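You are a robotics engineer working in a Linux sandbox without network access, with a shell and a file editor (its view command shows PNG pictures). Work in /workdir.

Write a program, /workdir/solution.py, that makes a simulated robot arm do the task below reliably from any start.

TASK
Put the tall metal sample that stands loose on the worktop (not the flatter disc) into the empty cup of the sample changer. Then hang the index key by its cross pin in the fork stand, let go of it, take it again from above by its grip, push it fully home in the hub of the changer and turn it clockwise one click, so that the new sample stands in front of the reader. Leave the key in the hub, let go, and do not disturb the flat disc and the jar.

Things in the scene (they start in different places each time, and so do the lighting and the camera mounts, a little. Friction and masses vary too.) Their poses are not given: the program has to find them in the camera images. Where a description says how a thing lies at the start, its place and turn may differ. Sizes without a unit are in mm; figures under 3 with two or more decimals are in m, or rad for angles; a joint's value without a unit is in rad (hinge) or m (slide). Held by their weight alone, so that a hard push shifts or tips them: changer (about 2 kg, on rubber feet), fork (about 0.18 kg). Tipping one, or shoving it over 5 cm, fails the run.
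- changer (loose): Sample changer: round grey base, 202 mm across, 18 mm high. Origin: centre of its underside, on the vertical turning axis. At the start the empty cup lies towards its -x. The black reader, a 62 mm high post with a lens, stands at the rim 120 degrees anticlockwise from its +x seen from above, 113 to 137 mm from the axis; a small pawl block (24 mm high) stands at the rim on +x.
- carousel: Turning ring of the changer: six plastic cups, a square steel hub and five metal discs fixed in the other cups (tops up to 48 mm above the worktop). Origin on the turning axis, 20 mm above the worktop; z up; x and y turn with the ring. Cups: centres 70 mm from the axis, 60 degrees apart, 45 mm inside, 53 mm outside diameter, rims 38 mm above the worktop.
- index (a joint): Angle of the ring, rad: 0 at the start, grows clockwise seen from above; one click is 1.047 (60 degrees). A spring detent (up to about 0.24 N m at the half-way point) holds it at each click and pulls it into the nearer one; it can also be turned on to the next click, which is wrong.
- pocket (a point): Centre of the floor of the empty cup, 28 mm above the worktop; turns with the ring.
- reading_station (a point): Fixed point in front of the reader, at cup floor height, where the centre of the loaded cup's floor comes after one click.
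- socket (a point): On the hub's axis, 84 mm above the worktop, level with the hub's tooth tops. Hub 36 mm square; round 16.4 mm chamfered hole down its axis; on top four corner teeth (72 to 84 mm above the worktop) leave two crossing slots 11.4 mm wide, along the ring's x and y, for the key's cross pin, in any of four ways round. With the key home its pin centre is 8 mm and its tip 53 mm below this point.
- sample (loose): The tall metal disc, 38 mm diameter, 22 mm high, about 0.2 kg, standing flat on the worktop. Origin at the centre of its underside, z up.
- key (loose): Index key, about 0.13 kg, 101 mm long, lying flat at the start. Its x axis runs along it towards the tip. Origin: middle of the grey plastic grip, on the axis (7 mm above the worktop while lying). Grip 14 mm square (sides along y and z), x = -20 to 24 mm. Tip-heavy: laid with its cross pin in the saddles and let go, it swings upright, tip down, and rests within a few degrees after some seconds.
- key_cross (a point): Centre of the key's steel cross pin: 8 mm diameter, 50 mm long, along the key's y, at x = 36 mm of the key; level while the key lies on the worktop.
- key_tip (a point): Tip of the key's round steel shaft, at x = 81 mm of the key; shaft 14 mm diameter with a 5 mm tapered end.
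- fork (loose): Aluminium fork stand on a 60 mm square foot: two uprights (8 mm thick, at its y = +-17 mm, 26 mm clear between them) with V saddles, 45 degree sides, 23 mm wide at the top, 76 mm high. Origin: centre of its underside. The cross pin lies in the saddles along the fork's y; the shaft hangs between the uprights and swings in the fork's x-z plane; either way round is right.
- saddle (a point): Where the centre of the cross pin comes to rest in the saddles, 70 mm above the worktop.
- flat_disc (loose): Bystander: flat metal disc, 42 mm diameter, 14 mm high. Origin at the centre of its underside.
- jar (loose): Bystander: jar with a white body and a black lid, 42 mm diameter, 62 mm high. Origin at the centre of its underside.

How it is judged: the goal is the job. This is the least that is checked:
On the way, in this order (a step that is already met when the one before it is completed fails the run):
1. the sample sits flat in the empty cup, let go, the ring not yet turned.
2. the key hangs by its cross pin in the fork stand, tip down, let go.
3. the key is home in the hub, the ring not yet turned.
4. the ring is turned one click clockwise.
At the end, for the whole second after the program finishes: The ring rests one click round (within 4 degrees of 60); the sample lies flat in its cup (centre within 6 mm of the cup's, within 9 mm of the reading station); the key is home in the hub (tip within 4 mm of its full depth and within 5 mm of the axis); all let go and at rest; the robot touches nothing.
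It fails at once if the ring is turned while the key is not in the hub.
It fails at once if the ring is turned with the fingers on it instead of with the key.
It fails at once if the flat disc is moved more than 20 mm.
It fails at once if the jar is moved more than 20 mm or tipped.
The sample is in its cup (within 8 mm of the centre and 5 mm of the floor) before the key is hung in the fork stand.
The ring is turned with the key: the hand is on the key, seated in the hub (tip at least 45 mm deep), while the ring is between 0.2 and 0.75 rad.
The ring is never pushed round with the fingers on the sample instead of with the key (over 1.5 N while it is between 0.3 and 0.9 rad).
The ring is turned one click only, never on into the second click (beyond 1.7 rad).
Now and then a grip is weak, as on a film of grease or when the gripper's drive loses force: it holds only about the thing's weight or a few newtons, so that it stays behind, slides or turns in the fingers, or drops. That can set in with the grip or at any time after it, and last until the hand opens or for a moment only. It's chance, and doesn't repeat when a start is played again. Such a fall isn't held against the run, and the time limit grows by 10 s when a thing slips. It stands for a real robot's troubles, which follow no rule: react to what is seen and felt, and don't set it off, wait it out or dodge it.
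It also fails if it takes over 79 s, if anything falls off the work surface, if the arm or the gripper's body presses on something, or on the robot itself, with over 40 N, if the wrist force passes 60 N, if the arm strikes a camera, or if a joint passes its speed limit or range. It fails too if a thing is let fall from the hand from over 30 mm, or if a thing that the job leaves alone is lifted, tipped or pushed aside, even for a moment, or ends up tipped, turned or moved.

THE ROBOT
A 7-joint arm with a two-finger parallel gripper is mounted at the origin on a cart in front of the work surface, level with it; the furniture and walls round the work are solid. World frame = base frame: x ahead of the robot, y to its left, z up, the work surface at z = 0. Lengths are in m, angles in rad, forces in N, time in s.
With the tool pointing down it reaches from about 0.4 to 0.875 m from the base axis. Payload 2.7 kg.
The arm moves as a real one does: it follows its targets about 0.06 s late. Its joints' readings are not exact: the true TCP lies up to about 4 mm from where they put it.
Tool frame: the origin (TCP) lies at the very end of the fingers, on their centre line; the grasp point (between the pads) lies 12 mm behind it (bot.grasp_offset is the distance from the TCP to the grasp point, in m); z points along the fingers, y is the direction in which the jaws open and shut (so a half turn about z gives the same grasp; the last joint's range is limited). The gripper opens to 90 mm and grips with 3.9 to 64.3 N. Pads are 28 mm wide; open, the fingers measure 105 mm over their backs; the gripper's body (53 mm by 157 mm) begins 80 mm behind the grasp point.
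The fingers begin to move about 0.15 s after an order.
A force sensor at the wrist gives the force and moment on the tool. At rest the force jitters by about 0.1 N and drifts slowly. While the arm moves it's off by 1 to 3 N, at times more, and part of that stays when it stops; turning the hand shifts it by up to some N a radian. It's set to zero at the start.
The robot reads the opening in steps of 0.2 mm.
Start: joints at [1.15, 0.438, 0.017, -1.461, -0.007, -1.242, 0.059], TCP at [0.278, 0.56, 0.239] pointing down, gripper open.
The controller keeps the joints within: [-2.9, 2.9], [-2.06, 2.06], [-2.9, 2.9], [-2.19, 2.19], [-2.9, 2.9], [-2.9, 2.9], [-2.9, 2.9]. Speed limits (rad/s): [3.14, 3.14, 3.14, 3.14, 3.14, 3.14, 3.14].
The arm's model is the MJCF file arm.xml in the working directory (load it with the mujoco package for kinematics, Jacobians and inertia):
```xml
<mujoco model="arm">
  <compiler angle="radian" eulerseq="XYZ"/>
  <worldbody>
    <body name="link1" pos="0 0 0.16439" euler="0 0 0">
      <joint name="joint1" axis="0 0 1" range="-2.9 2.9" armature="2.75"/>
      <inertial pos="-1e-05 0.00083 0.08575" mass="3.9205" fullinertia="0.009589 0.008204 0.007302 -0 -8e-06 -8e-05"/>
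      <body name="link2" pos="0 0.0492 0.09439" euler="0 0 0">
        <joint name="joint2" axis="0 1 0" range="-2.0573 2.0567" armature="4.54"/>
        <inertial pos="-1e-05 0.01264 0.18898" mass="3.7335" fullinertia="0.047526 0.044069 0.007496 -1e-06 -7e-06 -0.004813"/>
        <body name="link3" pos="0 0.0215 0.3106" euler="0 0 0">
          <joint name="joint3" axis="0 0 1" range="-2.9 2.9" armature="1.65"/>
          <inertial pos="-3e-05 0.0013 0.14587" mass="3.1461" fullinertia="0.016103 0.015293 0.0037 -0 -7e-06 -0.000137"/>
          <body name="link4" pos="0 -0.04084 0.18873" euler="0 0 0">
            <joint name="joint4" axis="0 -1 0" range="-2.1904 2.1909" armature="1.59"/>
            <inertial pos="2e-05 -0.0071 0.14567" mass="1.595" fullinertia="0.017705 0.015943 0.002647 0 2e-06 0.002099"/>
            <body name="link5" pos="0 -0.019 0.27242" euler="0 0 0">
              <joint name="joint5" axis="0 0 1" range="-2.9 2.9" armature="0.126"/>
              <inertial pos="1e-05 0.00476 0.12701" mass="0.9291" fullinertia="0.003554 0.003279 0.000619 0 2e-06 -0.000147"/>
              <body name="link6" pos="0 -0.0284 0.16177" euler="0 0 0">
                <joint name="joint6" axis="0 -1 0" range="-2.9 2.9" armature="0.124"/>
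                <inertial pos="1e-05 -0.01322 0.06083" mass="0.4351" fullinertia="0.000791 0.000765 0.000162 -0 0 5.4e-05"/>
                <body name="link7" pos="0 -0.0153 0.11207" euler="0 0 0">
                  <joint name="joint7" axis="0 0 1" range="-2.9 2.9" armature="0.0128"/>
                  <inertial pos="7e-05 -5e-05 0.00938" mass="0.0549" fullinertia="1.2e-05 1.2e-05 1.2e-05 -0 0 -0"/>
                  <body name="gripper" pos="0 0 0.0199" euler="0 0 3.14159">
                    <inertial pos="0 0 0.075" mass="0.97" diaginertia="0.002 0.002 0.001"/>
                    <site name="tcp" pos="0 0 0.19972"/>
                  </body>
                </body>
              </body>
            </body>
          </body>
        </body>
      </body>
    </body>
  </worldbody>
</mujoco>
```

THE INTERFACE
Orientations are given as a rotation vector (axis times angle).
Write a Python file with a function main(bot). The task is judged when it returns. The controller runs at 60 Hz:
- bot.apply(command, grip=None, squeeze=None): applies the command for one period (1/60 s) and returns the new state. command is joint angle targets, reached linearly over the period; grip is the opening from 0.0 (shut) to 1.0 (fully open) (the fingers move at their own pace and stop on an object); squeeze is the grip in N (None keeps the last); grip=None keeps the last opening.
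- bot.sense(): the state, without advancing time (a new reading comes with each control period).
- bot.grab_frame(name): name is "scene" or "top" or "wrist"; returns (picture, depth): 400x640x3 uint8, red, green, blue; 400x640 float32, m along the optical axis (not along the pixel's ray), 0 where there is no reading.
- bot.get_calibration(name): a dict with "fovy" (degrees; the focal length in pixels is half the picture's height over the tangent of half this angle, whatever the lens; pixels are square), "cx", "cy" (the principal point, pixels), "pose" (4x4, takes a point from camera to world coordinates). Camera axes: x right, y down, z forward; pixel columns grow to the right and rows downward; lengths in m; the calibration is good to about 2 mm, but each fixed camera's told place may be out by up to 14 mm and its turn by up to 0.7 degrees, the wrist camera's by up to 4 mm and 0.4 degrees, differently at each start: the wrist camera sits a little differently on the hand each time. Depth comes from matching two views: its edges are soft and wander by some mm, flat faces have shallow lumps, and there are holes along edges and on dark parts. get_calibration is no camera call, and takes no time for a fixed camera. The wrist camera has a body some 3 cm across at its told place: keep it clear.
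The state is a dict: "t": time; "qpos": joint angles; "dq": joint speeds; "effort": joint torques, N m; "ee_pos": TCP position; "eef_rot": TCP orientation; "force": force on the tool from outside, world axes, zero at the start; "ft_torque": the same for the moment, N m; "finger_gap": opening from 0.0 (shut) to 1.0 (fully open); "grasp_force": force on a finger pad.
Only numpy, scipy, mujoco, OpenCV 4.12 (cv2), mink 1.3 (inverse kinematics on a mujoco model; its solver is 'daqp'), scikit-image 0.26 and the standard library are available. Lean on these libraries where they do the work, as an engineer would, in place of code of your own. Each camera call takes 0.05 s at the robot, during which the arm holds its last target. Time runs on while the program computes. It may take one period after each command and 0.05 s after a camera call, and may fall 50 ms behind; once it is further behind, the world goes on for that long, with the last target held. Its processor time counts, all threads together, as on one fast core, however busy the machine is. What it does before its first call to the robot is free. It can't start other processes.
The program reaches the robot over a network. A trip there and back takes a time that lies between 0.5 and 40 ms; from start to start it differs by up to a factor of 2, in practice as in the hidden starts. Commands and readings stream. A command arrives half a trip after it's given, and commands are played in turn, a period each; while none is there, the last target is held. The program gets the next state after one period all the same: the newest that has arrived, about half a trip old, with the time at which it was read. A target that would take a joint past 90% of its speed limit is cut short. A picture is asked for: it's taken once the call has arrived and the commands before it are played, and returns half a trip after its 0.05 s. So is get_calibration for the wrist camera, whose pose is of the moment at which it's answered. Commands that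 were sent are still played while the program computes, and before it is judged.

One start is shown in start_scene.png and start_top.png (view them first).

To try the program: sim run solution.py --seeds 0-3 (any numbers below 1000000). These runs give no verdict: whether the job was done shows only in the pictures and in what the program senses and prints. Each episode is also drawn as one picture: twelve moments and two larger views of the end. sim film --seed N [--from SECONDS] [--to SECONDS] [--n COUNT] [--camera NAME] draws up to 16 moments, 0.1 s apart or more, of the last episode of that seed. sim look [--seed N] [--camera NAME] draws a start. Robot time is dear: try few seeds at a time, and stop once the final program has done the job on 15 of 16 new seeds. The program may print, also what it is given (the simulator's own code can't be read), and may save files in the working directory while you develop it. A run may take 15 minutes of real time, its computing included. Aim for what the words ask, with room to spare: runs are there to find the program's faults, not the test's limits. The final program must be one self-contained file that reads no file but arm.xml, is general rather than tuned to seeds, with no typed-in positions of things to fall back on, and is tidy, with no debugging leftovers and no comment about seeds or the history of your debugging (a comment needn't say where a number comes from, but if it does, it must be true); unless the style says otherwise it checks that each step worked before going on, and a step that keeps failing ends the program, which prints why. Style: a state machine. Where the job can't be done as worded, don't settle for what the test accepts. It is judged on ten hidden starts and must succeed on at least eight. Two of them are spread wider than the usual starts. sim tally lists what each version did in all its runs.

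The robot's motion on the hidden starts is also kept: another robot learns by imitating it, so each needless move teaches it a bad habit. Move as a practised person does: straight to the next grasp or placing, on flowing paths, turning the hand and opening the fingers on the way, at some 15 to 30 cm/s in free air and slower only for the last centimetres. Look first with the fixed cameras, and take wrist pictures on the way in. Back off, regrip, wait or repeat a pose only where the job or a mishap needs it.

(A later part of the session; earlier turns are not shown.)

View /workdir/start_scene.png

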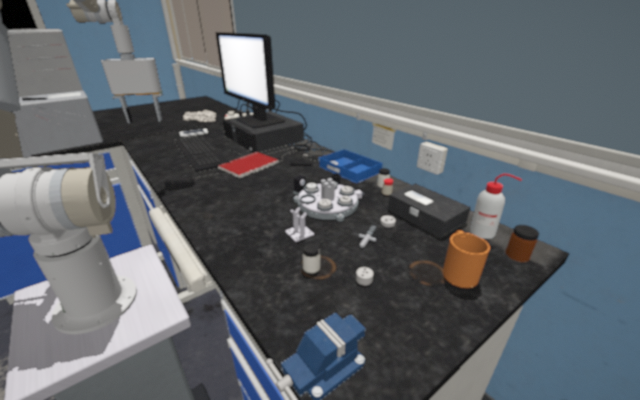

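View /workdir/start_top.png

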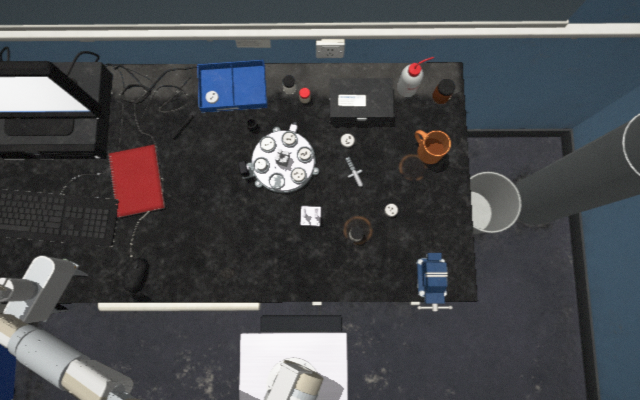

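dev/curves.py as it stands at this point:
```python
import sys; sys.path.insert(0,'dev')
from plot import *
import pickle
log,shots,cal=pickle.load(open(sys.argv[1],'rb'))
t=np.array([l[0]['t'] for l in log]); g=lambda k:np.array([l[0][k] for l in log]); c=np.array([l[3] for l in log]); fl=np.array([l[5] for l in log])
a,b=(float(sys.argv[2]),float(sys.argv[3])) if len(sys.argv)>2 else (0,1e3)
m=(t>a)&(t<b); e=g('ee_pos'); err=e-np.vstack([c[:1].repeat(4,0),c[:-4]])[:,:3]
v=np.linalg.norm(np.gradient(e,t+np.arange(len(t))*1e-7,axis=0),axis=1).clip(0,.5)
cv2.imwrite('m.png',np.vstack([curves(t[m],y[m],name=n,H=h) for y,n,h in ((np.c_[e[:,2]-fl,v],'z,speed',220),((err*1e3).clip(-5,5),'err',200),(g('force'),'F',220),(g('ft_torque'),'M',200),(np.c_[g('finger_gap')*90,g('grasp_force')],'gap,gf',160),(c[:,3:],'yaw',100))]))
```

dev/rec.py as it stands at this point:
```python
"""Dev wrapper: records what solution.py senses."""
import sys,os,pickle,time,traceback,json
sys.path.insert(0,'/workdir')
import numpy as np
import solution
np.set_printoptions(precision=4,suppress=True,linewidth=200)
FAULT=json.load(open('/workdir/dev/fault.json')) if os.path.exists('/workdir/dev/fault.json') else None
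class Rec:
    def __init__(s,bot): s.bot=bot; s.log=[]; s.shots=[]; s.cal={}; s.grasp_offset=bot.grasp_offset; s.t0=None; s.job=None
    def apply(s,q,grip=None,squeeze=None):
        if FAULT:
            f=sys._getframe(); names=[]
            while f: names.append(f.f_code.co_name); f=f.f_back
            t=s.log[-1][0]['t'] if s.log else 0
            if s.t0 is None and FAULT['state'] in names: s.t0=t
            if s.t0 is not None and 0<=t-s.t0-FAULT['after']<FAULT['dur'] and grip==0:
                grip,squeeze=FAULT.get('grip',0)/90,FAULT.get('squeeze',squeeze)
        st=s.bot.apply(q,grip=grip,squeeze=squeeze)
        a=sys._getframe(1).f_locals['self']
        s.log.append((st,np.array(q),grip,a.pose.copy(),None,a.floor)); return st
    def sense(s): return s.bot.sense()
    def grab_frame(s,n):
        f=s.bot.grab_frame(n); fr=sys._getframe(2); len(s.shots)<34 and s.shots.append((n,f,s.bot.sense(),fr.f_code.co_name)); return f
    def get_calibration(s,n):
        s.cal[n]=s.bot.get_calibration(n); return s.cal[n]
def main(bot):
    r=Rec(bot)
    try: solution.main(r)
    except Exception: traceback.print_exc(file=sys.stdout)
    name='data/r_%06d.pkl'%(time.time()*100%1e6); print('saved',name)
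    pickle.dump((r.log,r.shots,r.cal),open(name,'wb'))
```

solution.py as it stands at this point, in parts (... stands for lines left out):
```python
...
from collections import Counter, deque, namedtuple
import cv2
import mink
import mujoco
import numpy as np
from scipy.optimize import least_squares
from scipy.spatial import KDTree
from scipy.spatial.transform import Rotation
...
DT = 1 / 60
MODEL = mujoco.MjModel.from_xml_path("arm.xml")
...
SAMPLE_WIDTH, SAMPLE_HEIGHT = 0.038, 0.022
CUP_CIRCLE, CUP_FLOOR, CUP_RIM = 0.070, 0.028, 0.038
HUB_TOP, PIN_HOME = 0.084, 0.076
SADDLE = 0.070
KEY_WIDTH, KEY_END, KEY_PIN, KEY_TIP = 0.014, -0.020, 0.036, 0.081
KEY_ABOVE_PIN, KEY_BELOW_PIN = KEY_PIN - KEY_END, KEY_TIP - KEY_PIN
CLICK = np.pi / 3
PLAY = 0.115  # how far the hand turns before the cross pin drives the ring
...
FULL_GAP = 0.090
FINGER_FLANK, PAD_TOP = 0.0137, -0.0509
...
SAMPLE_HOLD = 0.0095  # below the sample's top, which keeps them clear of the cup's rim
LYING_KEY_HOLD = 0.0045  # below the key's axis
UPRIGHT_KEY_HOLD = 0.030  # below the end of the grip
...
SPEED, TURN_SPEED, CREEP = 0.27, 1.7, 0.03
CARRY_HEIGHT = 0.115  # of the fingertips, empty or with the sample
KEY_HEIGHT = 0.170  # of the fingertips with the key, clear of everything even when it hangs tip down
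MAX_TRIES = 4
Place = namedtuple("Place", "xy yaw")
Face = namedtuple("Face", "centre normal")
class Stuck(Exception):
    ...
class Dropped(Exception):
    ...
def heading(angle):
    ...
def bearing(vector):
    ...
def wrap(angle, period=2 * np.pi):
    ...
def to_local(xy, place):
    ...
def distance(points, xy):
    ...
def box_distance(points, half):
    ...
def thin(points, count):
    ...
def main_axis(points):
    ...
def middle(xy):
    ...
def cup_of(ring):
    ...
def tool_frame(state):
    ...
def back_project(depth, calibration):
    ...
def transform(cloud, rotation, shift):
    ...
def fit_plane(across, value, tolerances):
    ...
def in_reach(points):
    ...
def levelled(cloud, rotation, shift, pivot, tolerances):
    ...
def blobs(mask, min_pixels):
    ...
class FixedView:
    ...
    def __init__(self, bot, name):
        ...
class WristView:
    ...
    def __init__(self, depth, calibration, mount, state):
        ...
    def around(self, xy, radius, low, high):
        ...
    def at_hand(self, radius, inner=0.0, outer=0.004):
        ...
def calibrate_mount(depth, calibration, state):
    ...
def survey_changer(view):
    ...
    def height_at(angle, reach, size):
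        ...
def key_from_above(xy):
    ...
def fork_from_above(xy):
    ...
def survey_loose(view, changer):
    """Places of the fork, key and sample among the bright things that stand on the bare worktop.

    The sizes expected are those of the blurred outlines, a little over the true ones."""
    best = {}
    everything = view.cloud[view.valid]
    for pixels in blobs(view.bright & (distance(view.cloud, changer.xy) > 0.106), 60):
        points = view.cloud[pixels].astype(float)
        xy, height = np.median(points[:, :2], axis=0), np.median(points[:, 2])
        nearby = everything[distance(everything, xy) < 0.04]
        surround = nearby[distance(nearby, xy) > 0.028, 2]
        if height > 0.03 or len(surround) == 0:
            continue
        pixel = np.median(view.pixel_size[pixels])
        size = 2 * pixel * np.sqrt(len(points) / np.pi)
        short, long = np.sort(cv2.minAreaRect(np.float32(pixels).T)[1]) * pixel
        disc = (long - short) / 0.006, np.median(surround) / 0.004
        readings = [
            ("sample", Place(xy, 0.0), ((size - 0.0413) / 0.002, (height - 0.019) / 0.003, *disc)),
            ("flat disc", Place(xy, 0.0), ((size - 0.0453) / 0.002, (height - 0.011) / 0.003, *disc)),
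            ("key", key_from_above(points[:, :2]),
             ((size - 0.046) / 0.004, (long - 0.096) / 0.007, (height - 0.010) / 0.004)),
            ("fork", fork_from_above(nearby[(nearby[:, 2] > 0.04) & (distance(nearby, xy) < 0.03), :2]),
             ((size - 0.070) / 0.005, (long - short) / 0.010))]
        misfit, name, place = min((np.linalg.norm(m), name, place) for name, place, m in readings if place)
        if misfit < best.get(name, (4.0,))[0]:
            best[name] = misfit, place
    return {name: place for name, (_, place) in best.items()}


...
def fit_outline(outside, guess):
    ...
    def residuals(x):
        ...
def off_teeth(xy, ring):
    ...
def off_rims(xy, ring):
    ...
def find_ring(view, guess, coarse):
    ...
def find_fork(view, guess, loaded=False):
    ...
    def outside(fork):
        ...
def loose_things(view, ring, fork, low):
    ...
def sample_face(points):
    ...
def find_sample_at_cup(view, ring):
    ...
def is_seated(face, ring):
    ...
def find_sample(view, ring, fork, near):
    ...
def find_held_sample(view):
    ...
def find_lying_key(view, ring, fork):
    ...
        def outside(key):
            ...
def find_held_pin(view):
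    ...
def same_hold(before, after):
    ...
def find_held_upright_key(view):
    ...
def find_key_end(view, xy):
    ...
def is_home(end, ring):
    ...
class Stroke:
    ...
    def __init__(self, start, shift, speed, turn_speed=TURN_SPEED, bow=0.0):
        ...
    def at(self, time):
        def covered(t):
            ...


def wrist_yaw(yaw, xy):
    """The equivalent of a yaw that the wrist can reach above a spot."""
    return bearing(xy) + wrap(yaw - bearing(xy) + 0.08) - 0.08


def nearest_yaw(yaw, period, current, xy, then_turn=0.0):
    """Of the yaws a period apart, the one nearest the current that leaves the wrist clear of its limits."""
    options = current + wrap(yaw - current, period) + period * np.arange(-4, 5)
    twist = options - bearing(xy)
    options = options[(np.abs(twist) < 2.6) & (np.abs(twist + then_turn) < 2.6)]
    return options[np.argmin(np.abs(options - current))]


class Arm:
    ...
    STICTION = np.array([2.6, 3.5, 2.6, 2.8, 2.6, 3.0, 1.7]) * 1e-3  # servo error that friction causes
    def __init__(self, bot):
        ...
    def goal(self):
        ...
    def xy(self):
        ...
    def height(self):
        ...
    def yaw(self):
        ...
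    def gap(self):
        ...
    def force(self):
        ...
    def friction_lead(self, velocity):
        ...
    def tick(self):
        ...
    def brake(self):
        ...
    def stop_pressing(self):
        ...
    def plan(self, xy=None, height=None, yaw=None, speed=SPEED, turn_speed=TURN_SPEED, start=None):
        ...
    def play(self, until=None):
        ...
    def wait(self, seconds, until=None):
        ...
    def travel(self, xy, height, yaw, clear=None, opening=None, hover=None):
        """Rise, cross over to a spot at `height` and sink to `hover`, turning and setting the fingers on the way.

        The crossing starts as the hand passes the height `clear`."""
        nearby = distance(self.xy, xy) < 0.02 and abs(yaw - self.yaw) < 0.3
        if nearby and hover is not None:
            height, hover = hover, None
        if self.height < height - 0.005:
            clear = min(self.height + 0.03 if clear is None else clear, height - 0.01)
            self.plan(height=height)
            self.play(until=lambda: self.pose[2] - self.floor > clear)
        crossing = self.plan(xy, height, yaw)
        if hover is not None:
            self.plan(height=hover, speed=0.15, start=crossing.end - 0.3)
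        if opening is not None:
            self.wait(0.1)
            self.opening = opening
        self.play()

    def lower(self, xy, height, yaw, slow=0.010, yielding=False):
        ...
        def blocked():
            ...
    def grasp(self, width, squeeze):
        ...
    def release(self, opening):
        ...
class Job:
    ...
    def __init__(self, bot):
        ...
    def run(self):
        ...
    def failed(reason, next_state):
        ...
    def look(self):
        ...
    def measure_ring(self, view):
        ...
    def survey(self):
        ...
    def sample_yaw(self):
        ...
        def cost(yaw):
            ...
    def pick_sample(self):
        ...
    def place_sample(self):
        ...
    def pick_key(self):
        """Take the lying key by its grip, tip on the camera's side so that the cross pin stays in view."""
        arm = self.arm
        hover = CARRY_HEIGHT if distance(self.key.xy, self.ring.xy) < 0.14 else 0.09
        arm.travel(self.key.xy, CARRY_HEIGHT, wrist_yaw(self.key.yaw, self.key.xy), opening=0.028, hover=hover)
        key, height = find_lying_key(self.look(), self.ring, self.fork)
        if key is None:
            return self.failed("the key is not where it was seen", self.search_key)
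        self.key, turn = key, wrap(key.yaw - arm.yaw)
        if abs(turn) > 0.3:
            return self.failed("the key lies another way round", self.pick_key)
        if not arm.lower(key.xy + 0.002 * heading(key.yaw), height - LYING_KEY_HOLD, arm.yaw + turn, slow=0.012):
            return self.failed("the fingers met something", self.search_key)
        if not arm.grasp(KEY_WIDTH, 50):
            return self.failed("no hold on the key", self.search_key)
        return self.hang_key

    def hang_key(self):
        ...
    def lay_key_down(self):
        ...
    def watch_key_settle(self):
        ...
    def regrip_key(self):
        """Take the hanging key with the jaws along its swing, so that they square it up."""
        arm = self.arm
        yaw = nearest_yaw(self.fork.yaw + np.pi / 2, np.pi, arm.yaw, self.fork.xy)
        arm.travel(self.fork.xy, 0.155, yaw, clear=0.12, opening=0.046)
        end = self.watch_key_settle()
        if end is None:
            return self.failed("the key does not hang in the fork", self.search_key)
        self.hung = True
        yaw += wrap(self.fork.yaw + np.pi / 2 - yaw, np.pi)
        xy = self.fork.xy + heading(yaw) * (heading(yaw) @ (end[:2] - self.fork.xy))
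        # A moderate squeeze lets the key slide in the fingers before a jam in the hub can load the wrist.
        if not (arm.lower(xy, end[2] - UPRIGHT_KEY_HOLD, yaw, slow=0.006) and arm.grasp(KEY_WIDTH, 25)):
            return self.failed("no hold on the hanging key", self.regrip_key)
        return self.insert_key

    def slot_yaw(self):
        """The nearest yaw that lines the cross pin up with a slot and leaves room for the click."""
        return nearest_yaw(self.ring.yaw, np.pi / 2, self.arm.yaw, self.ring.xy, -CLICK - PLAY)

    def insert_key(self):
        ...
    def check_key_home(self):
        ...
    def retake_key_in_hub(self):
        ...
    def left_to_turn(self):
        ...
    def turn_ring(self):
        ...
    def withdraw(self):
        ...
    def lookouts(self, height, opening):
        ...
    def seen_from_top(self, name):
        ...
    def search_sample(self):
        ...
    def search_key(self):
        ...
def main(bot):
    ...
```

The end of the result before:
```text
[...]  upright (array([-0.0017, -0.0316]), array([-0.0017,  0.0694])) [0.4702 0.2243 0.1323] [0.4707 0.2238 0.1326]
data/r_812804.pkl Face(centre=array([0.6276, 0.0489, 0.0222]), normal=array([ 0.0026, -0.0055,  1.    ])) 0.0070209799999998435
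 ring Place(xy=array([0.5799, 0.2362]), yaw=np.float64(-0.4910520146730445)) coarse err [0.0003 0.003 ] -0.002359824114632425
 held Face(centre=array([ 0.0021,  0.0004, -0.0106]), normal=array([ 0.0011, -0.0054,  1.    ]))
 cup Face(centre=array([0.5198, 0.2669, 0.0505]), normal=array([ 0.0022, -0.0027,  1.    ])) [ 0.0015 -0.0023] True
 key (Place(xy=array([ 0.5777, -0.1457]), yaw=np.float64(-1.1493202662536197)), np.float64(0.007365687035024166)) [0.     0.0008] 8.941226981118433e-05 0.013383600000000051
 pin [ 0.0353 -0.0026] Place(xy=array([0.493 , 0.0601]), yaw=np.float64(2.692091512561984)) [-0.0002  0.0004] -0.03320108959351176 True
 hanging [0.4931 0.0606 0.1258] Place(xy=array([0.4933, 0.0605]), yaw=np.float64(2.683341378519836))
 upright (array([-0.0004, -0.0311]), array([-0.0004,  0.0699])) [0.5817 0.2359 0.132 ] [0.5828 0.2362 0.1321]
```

```bash
cd /workdir; mkdir -p data/old; mv data/r_* data/old; sim run dev/rec.py --seeds 4-7
```

```text
seed 4: ran (27.37 s, 0.1 s of it while the program computed)
  peaks (forces smoothed over 0.04 s; joint_speed as a share of its limit): {'wrist_N': 7.31, 'joint_speed': 0.69}
  printed:
      0.0 s  survey
      0.0 s  pick_sample
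      4.5 s  place_sample
      7.8 s  pick_key
     12.3 s  hang_key
     16.3 s  regrip_key
     19.5 s  insert_key
     23.5 s  turn_ring
     25.4 s  withdraw
    Done: the ring has turned 61.2 degrees.
    saved data/r_851955.pkl
seed 5: ran (29.75 s, 0.05 s of it while the program computed)
  peaks (forces smoothed over 0.04 s; joint_speed as a share of its limit): {'wrist_N': 7.42, 'joint_speed': 0.56}
  printed:
      0.0 s  survey
      0.0 s  pick_sample
      6.1 s  place_sample
     11.0 s  pick_key
     15.3 s  hang_key
     18.9 s  regrip_key
     22.0 s  insert_key
     25.9 s  turn_ring
     27.9 s  withdraw
    Done: the ring has turned 60.1 degrees.
    saved data/r_852273.pkl
seed 6: ran (27.21 s, 0.05 s of it while the program computed)
  peaks (forces smoothed over 0.04 s; joint_speed as a share of its limit): {'wrist_N': 8.03, 'joint_speed': 0.55}
  printed:
      0.0 s  survey
      0.0 s  pick_sample
      5.1 s  place_sample
      8.9 s  pick_key
     12.7 s  hang_key
     16.0 s  regrip_key
     19.1 s  insert_key
     23.4 s  turn_ring
     25.3 s  withdraw
    Done: the ring has turned 60.0 degrees.
    saved data/r_852070.pkl
seed 7: ran (27.4 s, 0.05 s of it while the program computed)
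  peaks (forces smoothed over 0.04 s; joint_speed as a share of its limit): {'wrist_N': 7.56, 'joint_speed': 0.56}
  printed:
      0.0 s  survey
      0.0 s  pick_sample
      5.4 s  place_sample
      9.3 s  pick_key
     13.0 s  hang_key
     16.0 s  regrip_key
     19.1 s  insert_key
     23.5 s  turn_ring
     25.5 s  withdraw
    Done: the ring has turned 59.1 degrees.
    saved data/r_852229.pkl
seed 4 drawn, picture: /workdir/pics/film_30_4.png
seed 5 drawn, picture: /workdir/pics/film_30_5.png
seed 6 drawn, picture: /workdir/pics/film_30_6.png
seed 7 drawn, picture: /workdir/pics/film_30_7.png
4 run
```

```bash
cd /workdir; python dev/curves.py data/r_851955.pkl;  python dev/t_replay.py data/r_*
```

View /workdir/m.png

View /workdir/pics/film_30_4.png

```text
data/r_851955.pkl Face(centre=array([0.6434, 0.07  , 0.0222]), normal=array([-0.0008, -0.0007,  1.    ])) 0.007164310000000063
 ring Place(xy=array([0.5781, 0.2441]), yaw=np.float64(-0.5002569483702439)) coarse err [-0.0011 -0.0025] -0.01156475781183186
 held Face(centre=array([ 0.0014,  0.0004, -0.0107]), normal=array([-0.0037, -0.0086,  1.    ]))
 cup Face(centre=array([0.5173, 0.2763, 0.0505]), normal=array([0.0024, 0.0009, 1.    ])) [ 0.0006 -0.0014] True
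 key (Place(xy=array([ 0.5819, -0.2762]), yaw=np.float64(2.3117607928049284)), np.float64(0.007373752288520336)) [ 0.0042 -0.0003] 0.00895206591425568 0.010628470000000112
 pin [ 0.0326 -0.0052] Place(xy=array([0.4626, 0.0229]), yaw=np.float64(2.800796444048511)) [ 0.0017 -0.0059] 0.06037335975696445 True
 hanging [0.4625 0.0226 0.1257] Place(xy=array([0.4631, 0.022 ]), yaw=np.float64(2.8262730625081764))
 upright (array([ 0.0001, -0.0303]), array([0.0001, 0.0707])) [0.5793 0.2423 0.1319] [0.5783 0.2423 0.1321]
data/r_852070.pkl Face(centre=array([ 0.3869, -0.2003,  0.0222]), normal=array([0.0049, 0.0015, 1.    ])) 0.006508949999999958
 ring Place(xy=array([0.571 , 0.1836]), yaw=np.float64(-0.15002284481684725)) coarse err [ 0.0033 -0.0012] -0.010396504657300687
 held Face(centre=array([ 0.0013,  0.0002, -0.0106]), normal=array([ 0.0012, -0.0005,  1.    ]))
 cup Face(centre=array([0.5014, 0.1937, 0.0505]), normal=array([ 0.0033, -0.006 ,  1.    ])) [-0.0004 -0.0004] True
 key (Place(xy=array([ 0.6175, -0.1537]), yaw=np.float64(-1.3813304017866075)), np.float64(0.0073530997447669505)) [-0.0007 -0.0011] -0.00042982624865617325 0.012488749999999937
 pin [ 0.0338 -0.0056] Place(xy=array([ 0.4349, -0.1017]), yaw=np.float64(3.0009694941740803)) [-0.0016  0.0003] 0.045808127943510524 True
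 hanging [ 0.4313 -0.1019  0.1254] Place(xy=array([ 0.4358, -0.1027]), yaw=np.float64(3.0014365484396723))
 upright (array([-0.0005, -0.0304]), array([-0.0005,  0.0706])) [0.5721 0.1833 0.132 ] [0.5714 0.1833 0.1322]
data/r_852229.pkl Face(centre=array([ 0.4396, -0.2635,  0.0222]), normal=array([0.0002, 0.0003, 1.    ])) 0.007213429999999965
 ring Place(xy=array([0.5043, 0.1571]), yaw=np.float64(-0.33455782298468817)) coarse err [ 0.0022 -0.0013] -0.05530514266559505
 held Face(centre=array([ 0.0006,  0.    , -0.0109]), normal=array([-0.0006,  0.0016,  1.    ]))
 cup Face(centre=array([0.4378, 0.1793, 0.0507]), normal=array([ 0.0036, -0.0024,  1.    ])) [-0.0003 -0.0007] True
 key (Place(xy=array([ 0.6318, -0.1119]), yaw=np.float64(-2.2515244424512906)), np.float64(0.007527883846312761)) [ 0.0012 -0.0013] -0.009118010646837593 0.010001640000000034
 pin [ 0.0328 -0.0055] Place(xy=array([ 0.453 , -0.1455]), yaw=np.float64(3.46355791804809)) [-0.0013 -0.0022] -0.037700165250025286 True
 hanging [ 0.4502 -0.1468  0.1258] Place(xy=array([ 0.4529, -0.1457]), yaw=np.float64(3.449338014473134))
 upright (array([-0.0006, -0.0304]), array([-0.0006,  0.0706])) [0.5055 0.1563 0.1323] [0.5053 0.1563 0.1323]
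data/r_852273.pkl Face(centre=array([ 0.5118, -0.4622,  0.0223]), normal=array([ 0.0089, -0.0033,  1.    ])) 0.006131030000000148
 ring Place(xy=array([0.5999, 0.2085]), yaw=np.float64(-0.2543692390911224)) coarse err [-0.0062  0.0019] 0.024883441227970704
 held Face(centre=array([ 0.0009,  0.0001, -0.0108]), normal=array([0.0009, 0.0005, 1.    ]))
 cup Face(centre=array([0.5319, 0.2252, 0.0505]), normal=array([ 0.0026, -0.0012,  1.    ])) [-0.0003 -0.0009] True
 key (Place(xy=array([ 0.5617, -0.2759]), yaw=np.float64(1.736273284947747)), np.float64(0.007058932662010193)) [-0.0022  0.0006] -0.0065440017919020654 0.011627019999999932
 pin [0.0319 0.0014] Place(xy=array([0.4414, 0.0542]), yaw=np.float64(2.6716355118021538)) [-0.0066 -0.0017] 0.01951079584081228 True
 hanging [0.441  0.0557 0.1257] Place(xy=array([0.4406, 0.0542]), yaw=np.float64(2.6655820365783596))
 upright (array([-0.0008, -0.0305]), array([-0.0008,  0.0705])) [0.6004 0.2091 0.132 ] [0.6007 0.2084 0.1321]
```

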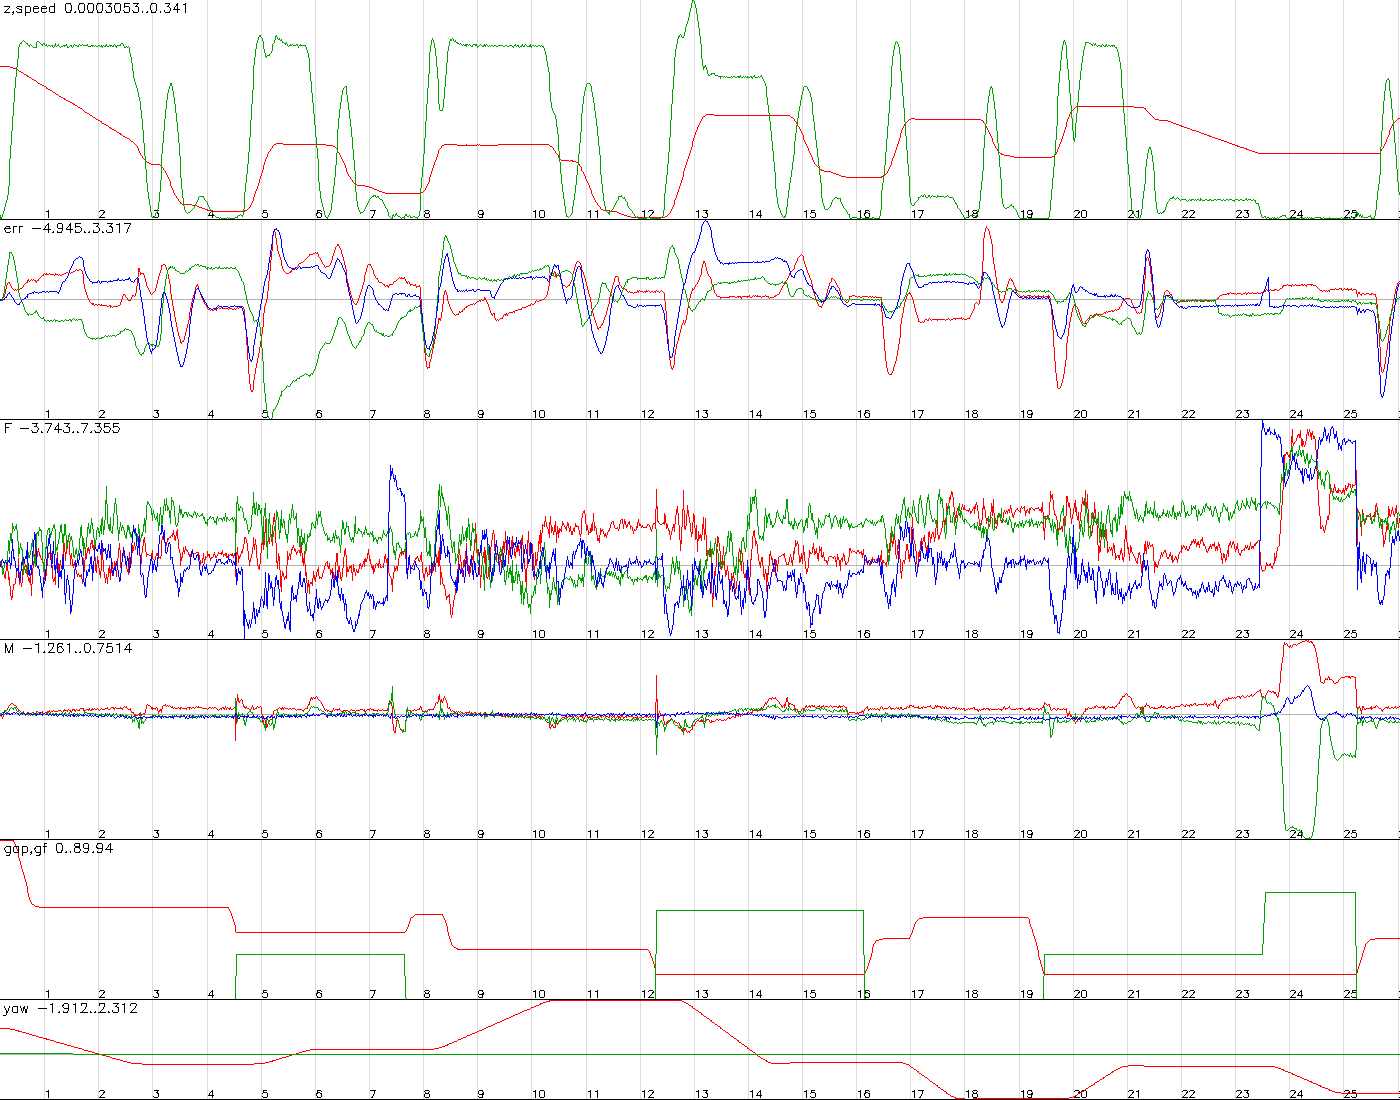

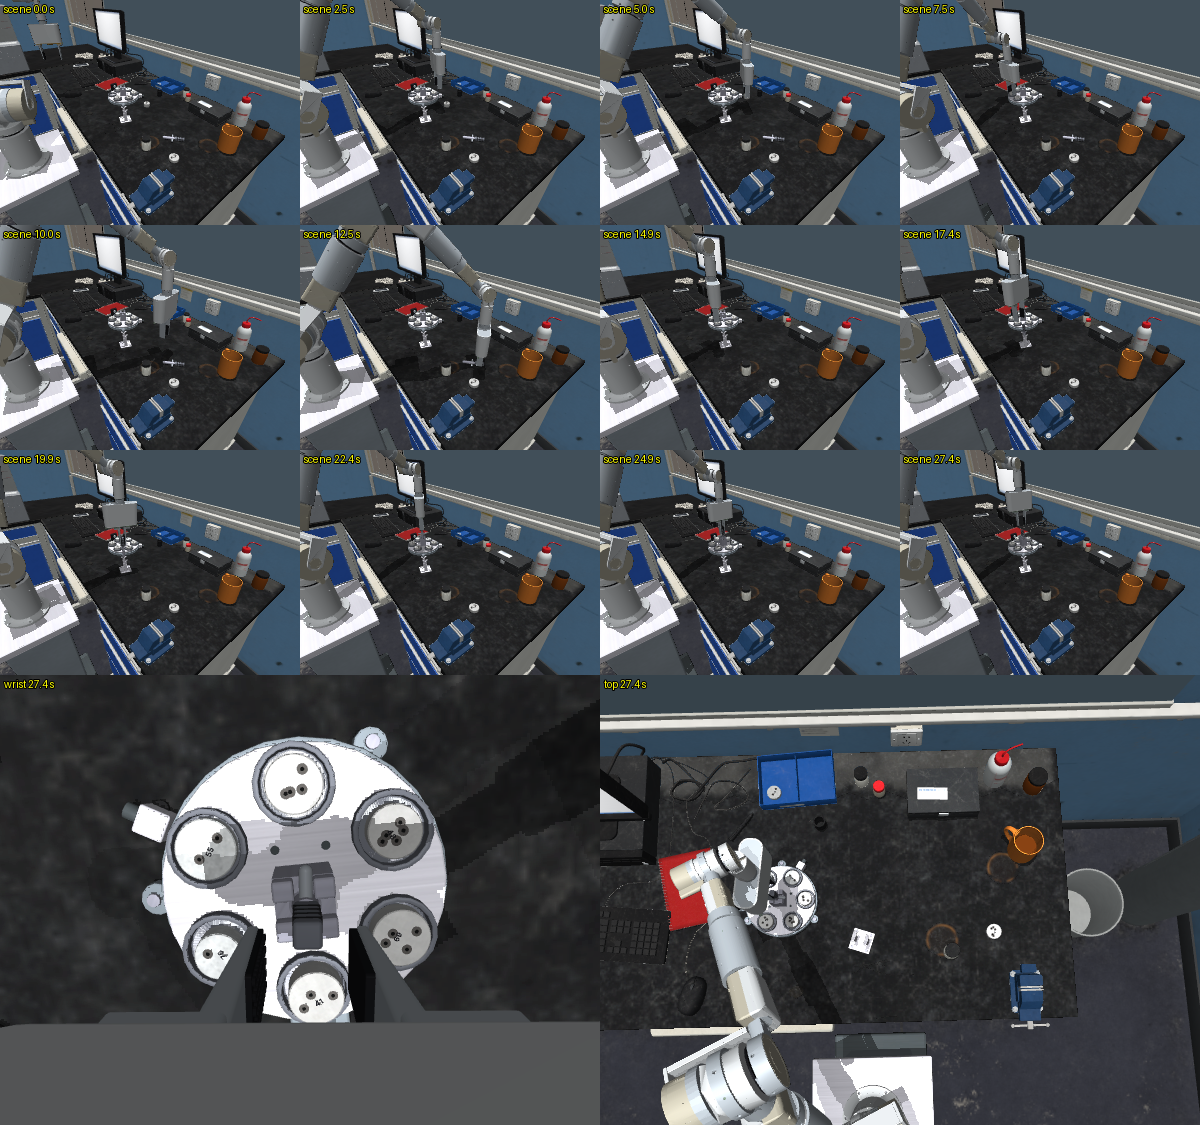

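```bash
cd /workdir; python - <<'E'
s=open('solution.py').read()
def rep(a,b):
    global s
    assert a in s,a; s=s.replace(a,b)
rep("(np.abs(twist) < 2.6) & (np.abs(twist + then_turn) < 2.6)]","(np.abs(twist) < 2.85) & (np.abs(twist + then_turn) < 2.85 - 0.25 * bool(then_turn))]")
rep("options = options[(np.abs(twist) < 2.85) & (np.abs(twist + then_turn) < 2.85 - 0.25 * bool(then_turn))]","options = options[(twist < 2.85) & (twist + then_turn > -2.7)]")
rep('''"""Of the yaws a period apart, the one nearest the current that leaves the wrist clear of its limits."""''','''"""Of the yaws a period apart, the one nearest the current that the wrist can reach, also after a clockwise turn."""''')
rep("period, current, xy, then_turn=0.0","period, current, xy, clockwise=0.0"); rep("twist + then_turn","twist - clockwise"); rep("self.ring.xy, -CLICK - PLAY)","self.ring.xy, CLICK + PLAY)")
rep("        yaw = nearest_yaw(self.fork.yaw + np.pi / 2, np.pi, arm.yaw, self.fork.xy)\n","        roomy = bearing(self.ring.xy) + CLICK / 2  # the yaw that leaves the wrist most room for the click\n        yaw = nearest_yaw(self.fork.yaw + np.pi / 2, np.pi, np.clip(roomy, arm.yaw - 0.5, arm.yaw + 0.5), self.fork.xy)\n")
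rep("            self.plan(height=height)\n","            self.plan(height=height, speed=0.22)\n")
rep("arm.grasp(KEY_WIDTH, 50)","arm.grasp(KEY_WIDTH, 60)")
open('solution.py','w').write(s)
r=open('dev/rec.py').read()
i=r.index("            if s.t0 is None");j=r.index("        st=s.bot.apply")
r=r[:i]+'''            for F in FAULT:
                if 't0' not in F and F['state'] in names: F['t0']=t
                if 't0' in F and not F.get('over') and 0<=t-F['t0']-F['after']<F['dur']:
                    if grip==0: grip,squeeze=F.get('grip',0)/90,F.get('squeeze',squeeze)
                    else: F['over']=1
'''+r[j:]
open('dev/rec.py','w').write(r)
E
rm data/r_*
echo '[{"state":"place_sample","after":0.0,"dur":0.45,"grip":41},{"state":"hang_key","after":0,"dur":9,"squeeze":3.9},{"state":"insert_key","after":0.0,"dur":0.55,"grip":17},{"state":"turn_ring","after":0,"dur":9,"squeeze":3.9}]' > dev/fault.json; sim run dev/rec.py --seeds 8
echo '[{"state":"place_sample","after":0.9,"dur":0.2,"grip":41},{"state":"hang_key","after":0.8,"dur":0.25,"grip":17},{"state":"insert_key","after":0.9,"dur":0.3,"grip":17}]' > dev/fault.json; sim run dev/rec.py --seeds 9
```

```text
seed 8: ran (42.91 s, 0.07 s of it while the program computed)
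  peaks (forces smoothed over 0.04 s; joint_speed as a share of its limit): {'wrist_N': 10.96, 'joint_speed': 0.55}
  printed:
      0.0 s  survey
      0.0 s  pick_sample
      5.4 s  place_sample
             it slipped out of the fingers
      6.2 s  search_sample
      6.7 s  pick_sample
      9.1 s  place_sample
     13.1 s  pick_key
     17.6 s  hang_key
     21.9 s  regrip_key
     24.9 s  insert_key
             it slipped out of the fingers
     25.7 s  search_key
     29.2 s  regrip_key
     31.6 s  insert_key
     35.7 s  turn_ring
             the key turned in the fingers
     37.7 s  retake_key_in_hub
     39.1 s  turn_ring
     40.9 s  withdraw
    Done: the ring has turned 58.6 degrees.
    saved data/r_860217.pkl
seed 8 drawn, picture: /workdir/pics/film_31_8.png
1 run
seed 9: ran (41.06 s, 0.07 s of it while the program computed)
  peaks (forces smoothed over 0.04 s; joint_speed as a share of its limit): {'wrist_N': 9.28, 'joint_speed': 0.71}
  printed:
      0.0 s  survey
      0.0 s  pick_sample
      4.7 s  place_sample
             it slipped out of the fingers
      6.1 s  search_sample
      6.6 s  pick_key
     10.2 s  hang_key
             it slipped out of the fingers
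     11.5 s  search_key
     12.0 s  pick_key
     14.5 s  hang_key
     17.3 s  regrip_key
     20.5 s  insert_key
             it slipped out of the fingers
     22.0 s  search_key
     22.5 s  pick_key
     26.5 s  hang_key
     29.7 s  regrip_key
     32.9 s  insert_key
     37.2 s  turn_ring
     39.1 s  withdraw
    Done: the ring has turned 62.0 degrees.
    saved data/r_864321.pkl
seed 9 drawn, picture: /workdir/pics/film_32_9.png
1 run
```

```bash
cd /workdir; sim film --seed 9 --from 5.3 --to 6.9 --n 12 --camera wrist; sim film --seed 8 --from 24.8 --to 30 --n 16 --camera wrist; python dev/t_replay.py data/r_860217.pkl 2>&1 | grep pin
```

```text
picture: /workdir/pics/part_1_9.png
picture: /workdir/pics/part_2_8.png
 pin [0.0079 0.0321] Place(xy=array([ 0.4254, -0.0812]), yaw=np.float64(3.0271039020234976)) [-0.0057  0.    ] -0.016553568066282942 True
```

View /workdir/pics/part_1_9.png

View /workdir/pics/part_2_8.png

View /workdir/pics/film_32_9.png

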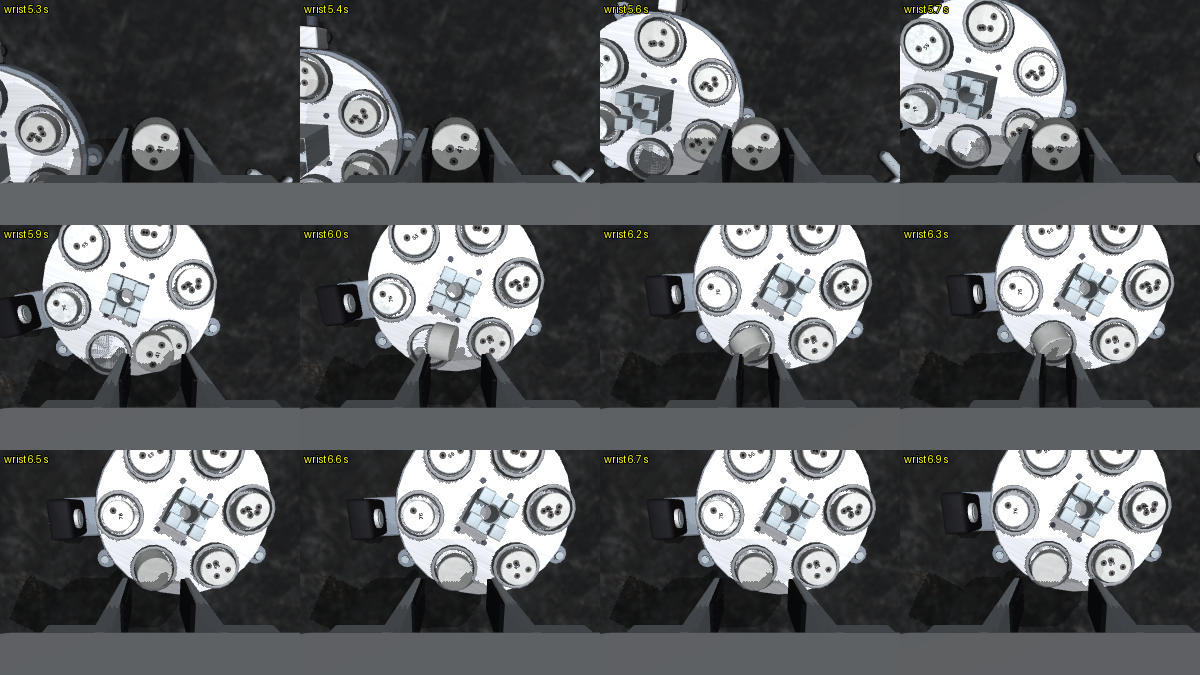

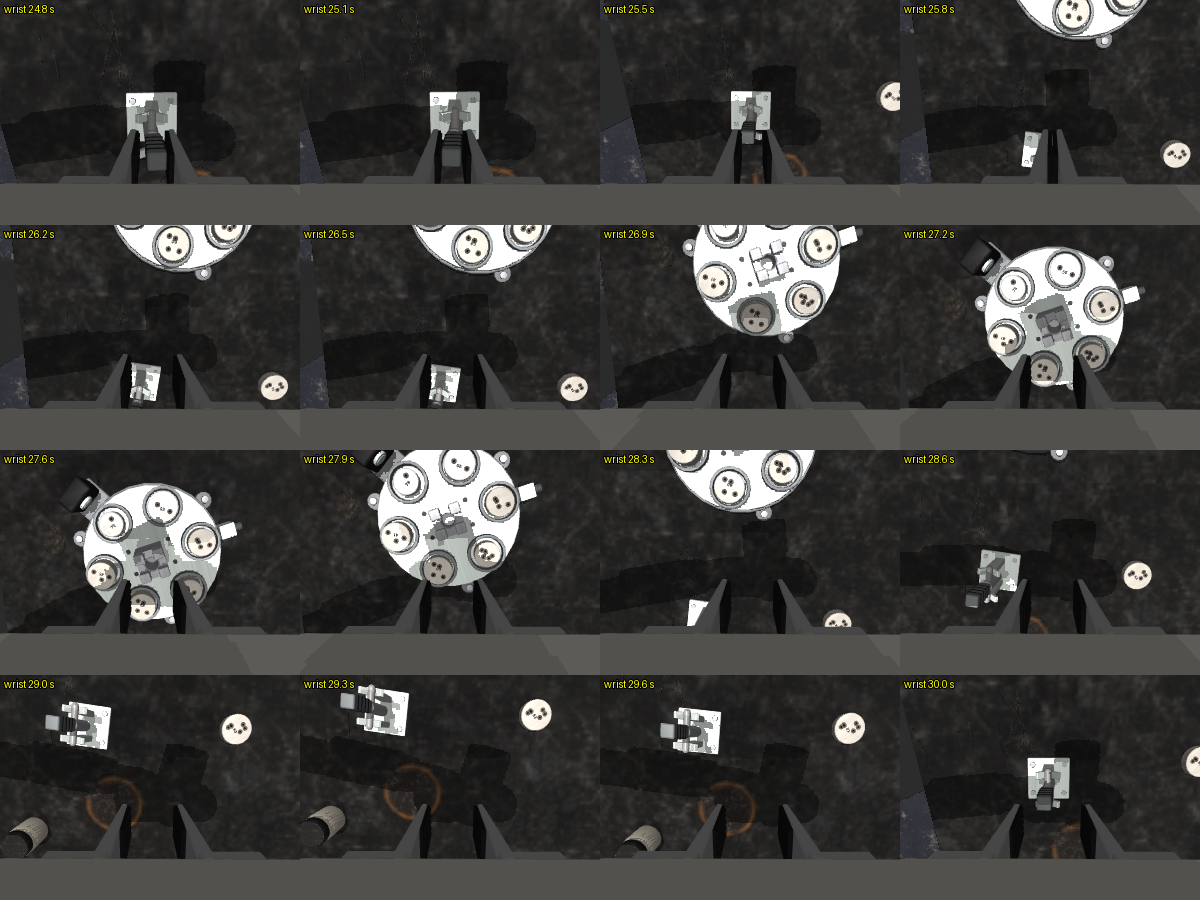

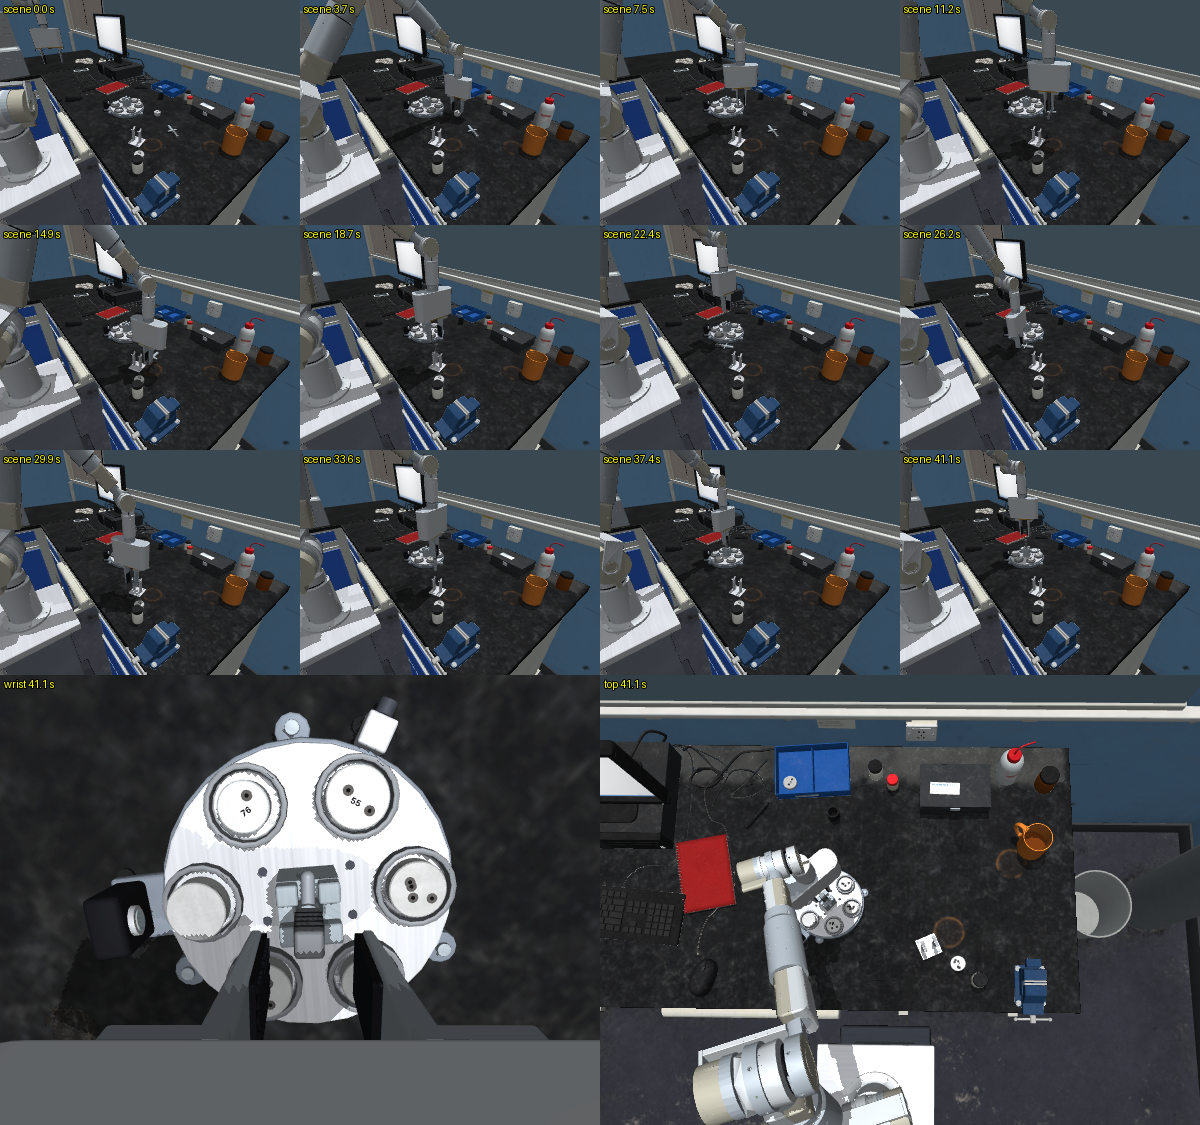

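```bash
cd /workdir; cat > dev/t_misfit.py <<'E'
import sys; sys.path.insert(0,'.')
src=open('solution.py').read().replace("        if misfit < best.get","        LOG.append((name,round(misfit,1),xy.round(2),round(size*1e3,1),round(height*1e3,1)))\n        if misfit < best.get")
exec(src)
import pickle,glob
for f in sorted(glob.glob('data/p0*')):
    d=pickle.load(open(f,'rb')); LOG=[]
    class B:
        def grab_frame(s,n): return d[n][0]
        def get_calibration(s,n): return d[n][1]
    v=FixedView(B(),'top'); o=survey_loose(v,survey_changer(v)); print(*['%s %s %s'%(l[0],l[1],l[2:] if l[1]>2.5 or l[2][0]>.75 else '') for l in LOG],sep=' | ')
E
python dev/t_misfit.py | sed 's/np.float64//g;s/np.float32//g;s/array//g'
```

```text
sample 1.1  | key 0.3  | flat disc 0.4  | fork 0.3 
sample 0.4  | key 0.4  | fork 0.2  | flat disc 0.7 
key 0.3  | fork 0.2  | sample 0.9  | flat disc 0.6 
key 0.4  | fork 0.2  | flat disc 1.1  | sample 0.7 
sample 8.1 (([0.57, 0.31]), (28.7), (13.8)) | key 0.7  | sample 0.9  | fork 0.1  | flat disc 0.1 
sample 1.4  | key 0.3  | flat disc 0.9  | fork 0.2 
key 0.3  | fork 0.1  | sample 1.0  | flat disc 1.1 
flat disc 0.6  | key 0.5  | fork 0.3  | sample 0.7 
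sample 0.5  | key 0.4  | fork 0.3  | flat disc 0.9 
flat disc 0.4  | key 0.9  | fork 0.2  | sample 0.5 
key 0.7  | fork 0.2  | sample 0.4  | flat disc 0.7 
sample 0.5  | key 0.5  | fork 0.2  | flat disc 0.5 
flat disc 0.6  | key 0.3  | fork 0.2  | sample 0.6 
key 0.3  | fork 0.2  | sample 0.7  | flat disc 0.6 
sample 0.6  | key 0.4  | fork 0.2  | flat disc 1.0 
key 0.2  | fork 0.3  | flat disc 1.2  | sample 0.6 
key 0.5  | fork 8.7 (([0.55, 0.35]), (28.2), (12.3)) | fork 0.1  | sample 0.6  | flat disc 0.3 
key 0.6  | fork 0.3  | sample 0.5  | flat disc 0.6 
flat disc 0.4  | key 0.3  | fork 0.1  | sample 1.3 
key 0.6  | fork 0.1  | flat disc 0.4  | sample 0.6
```

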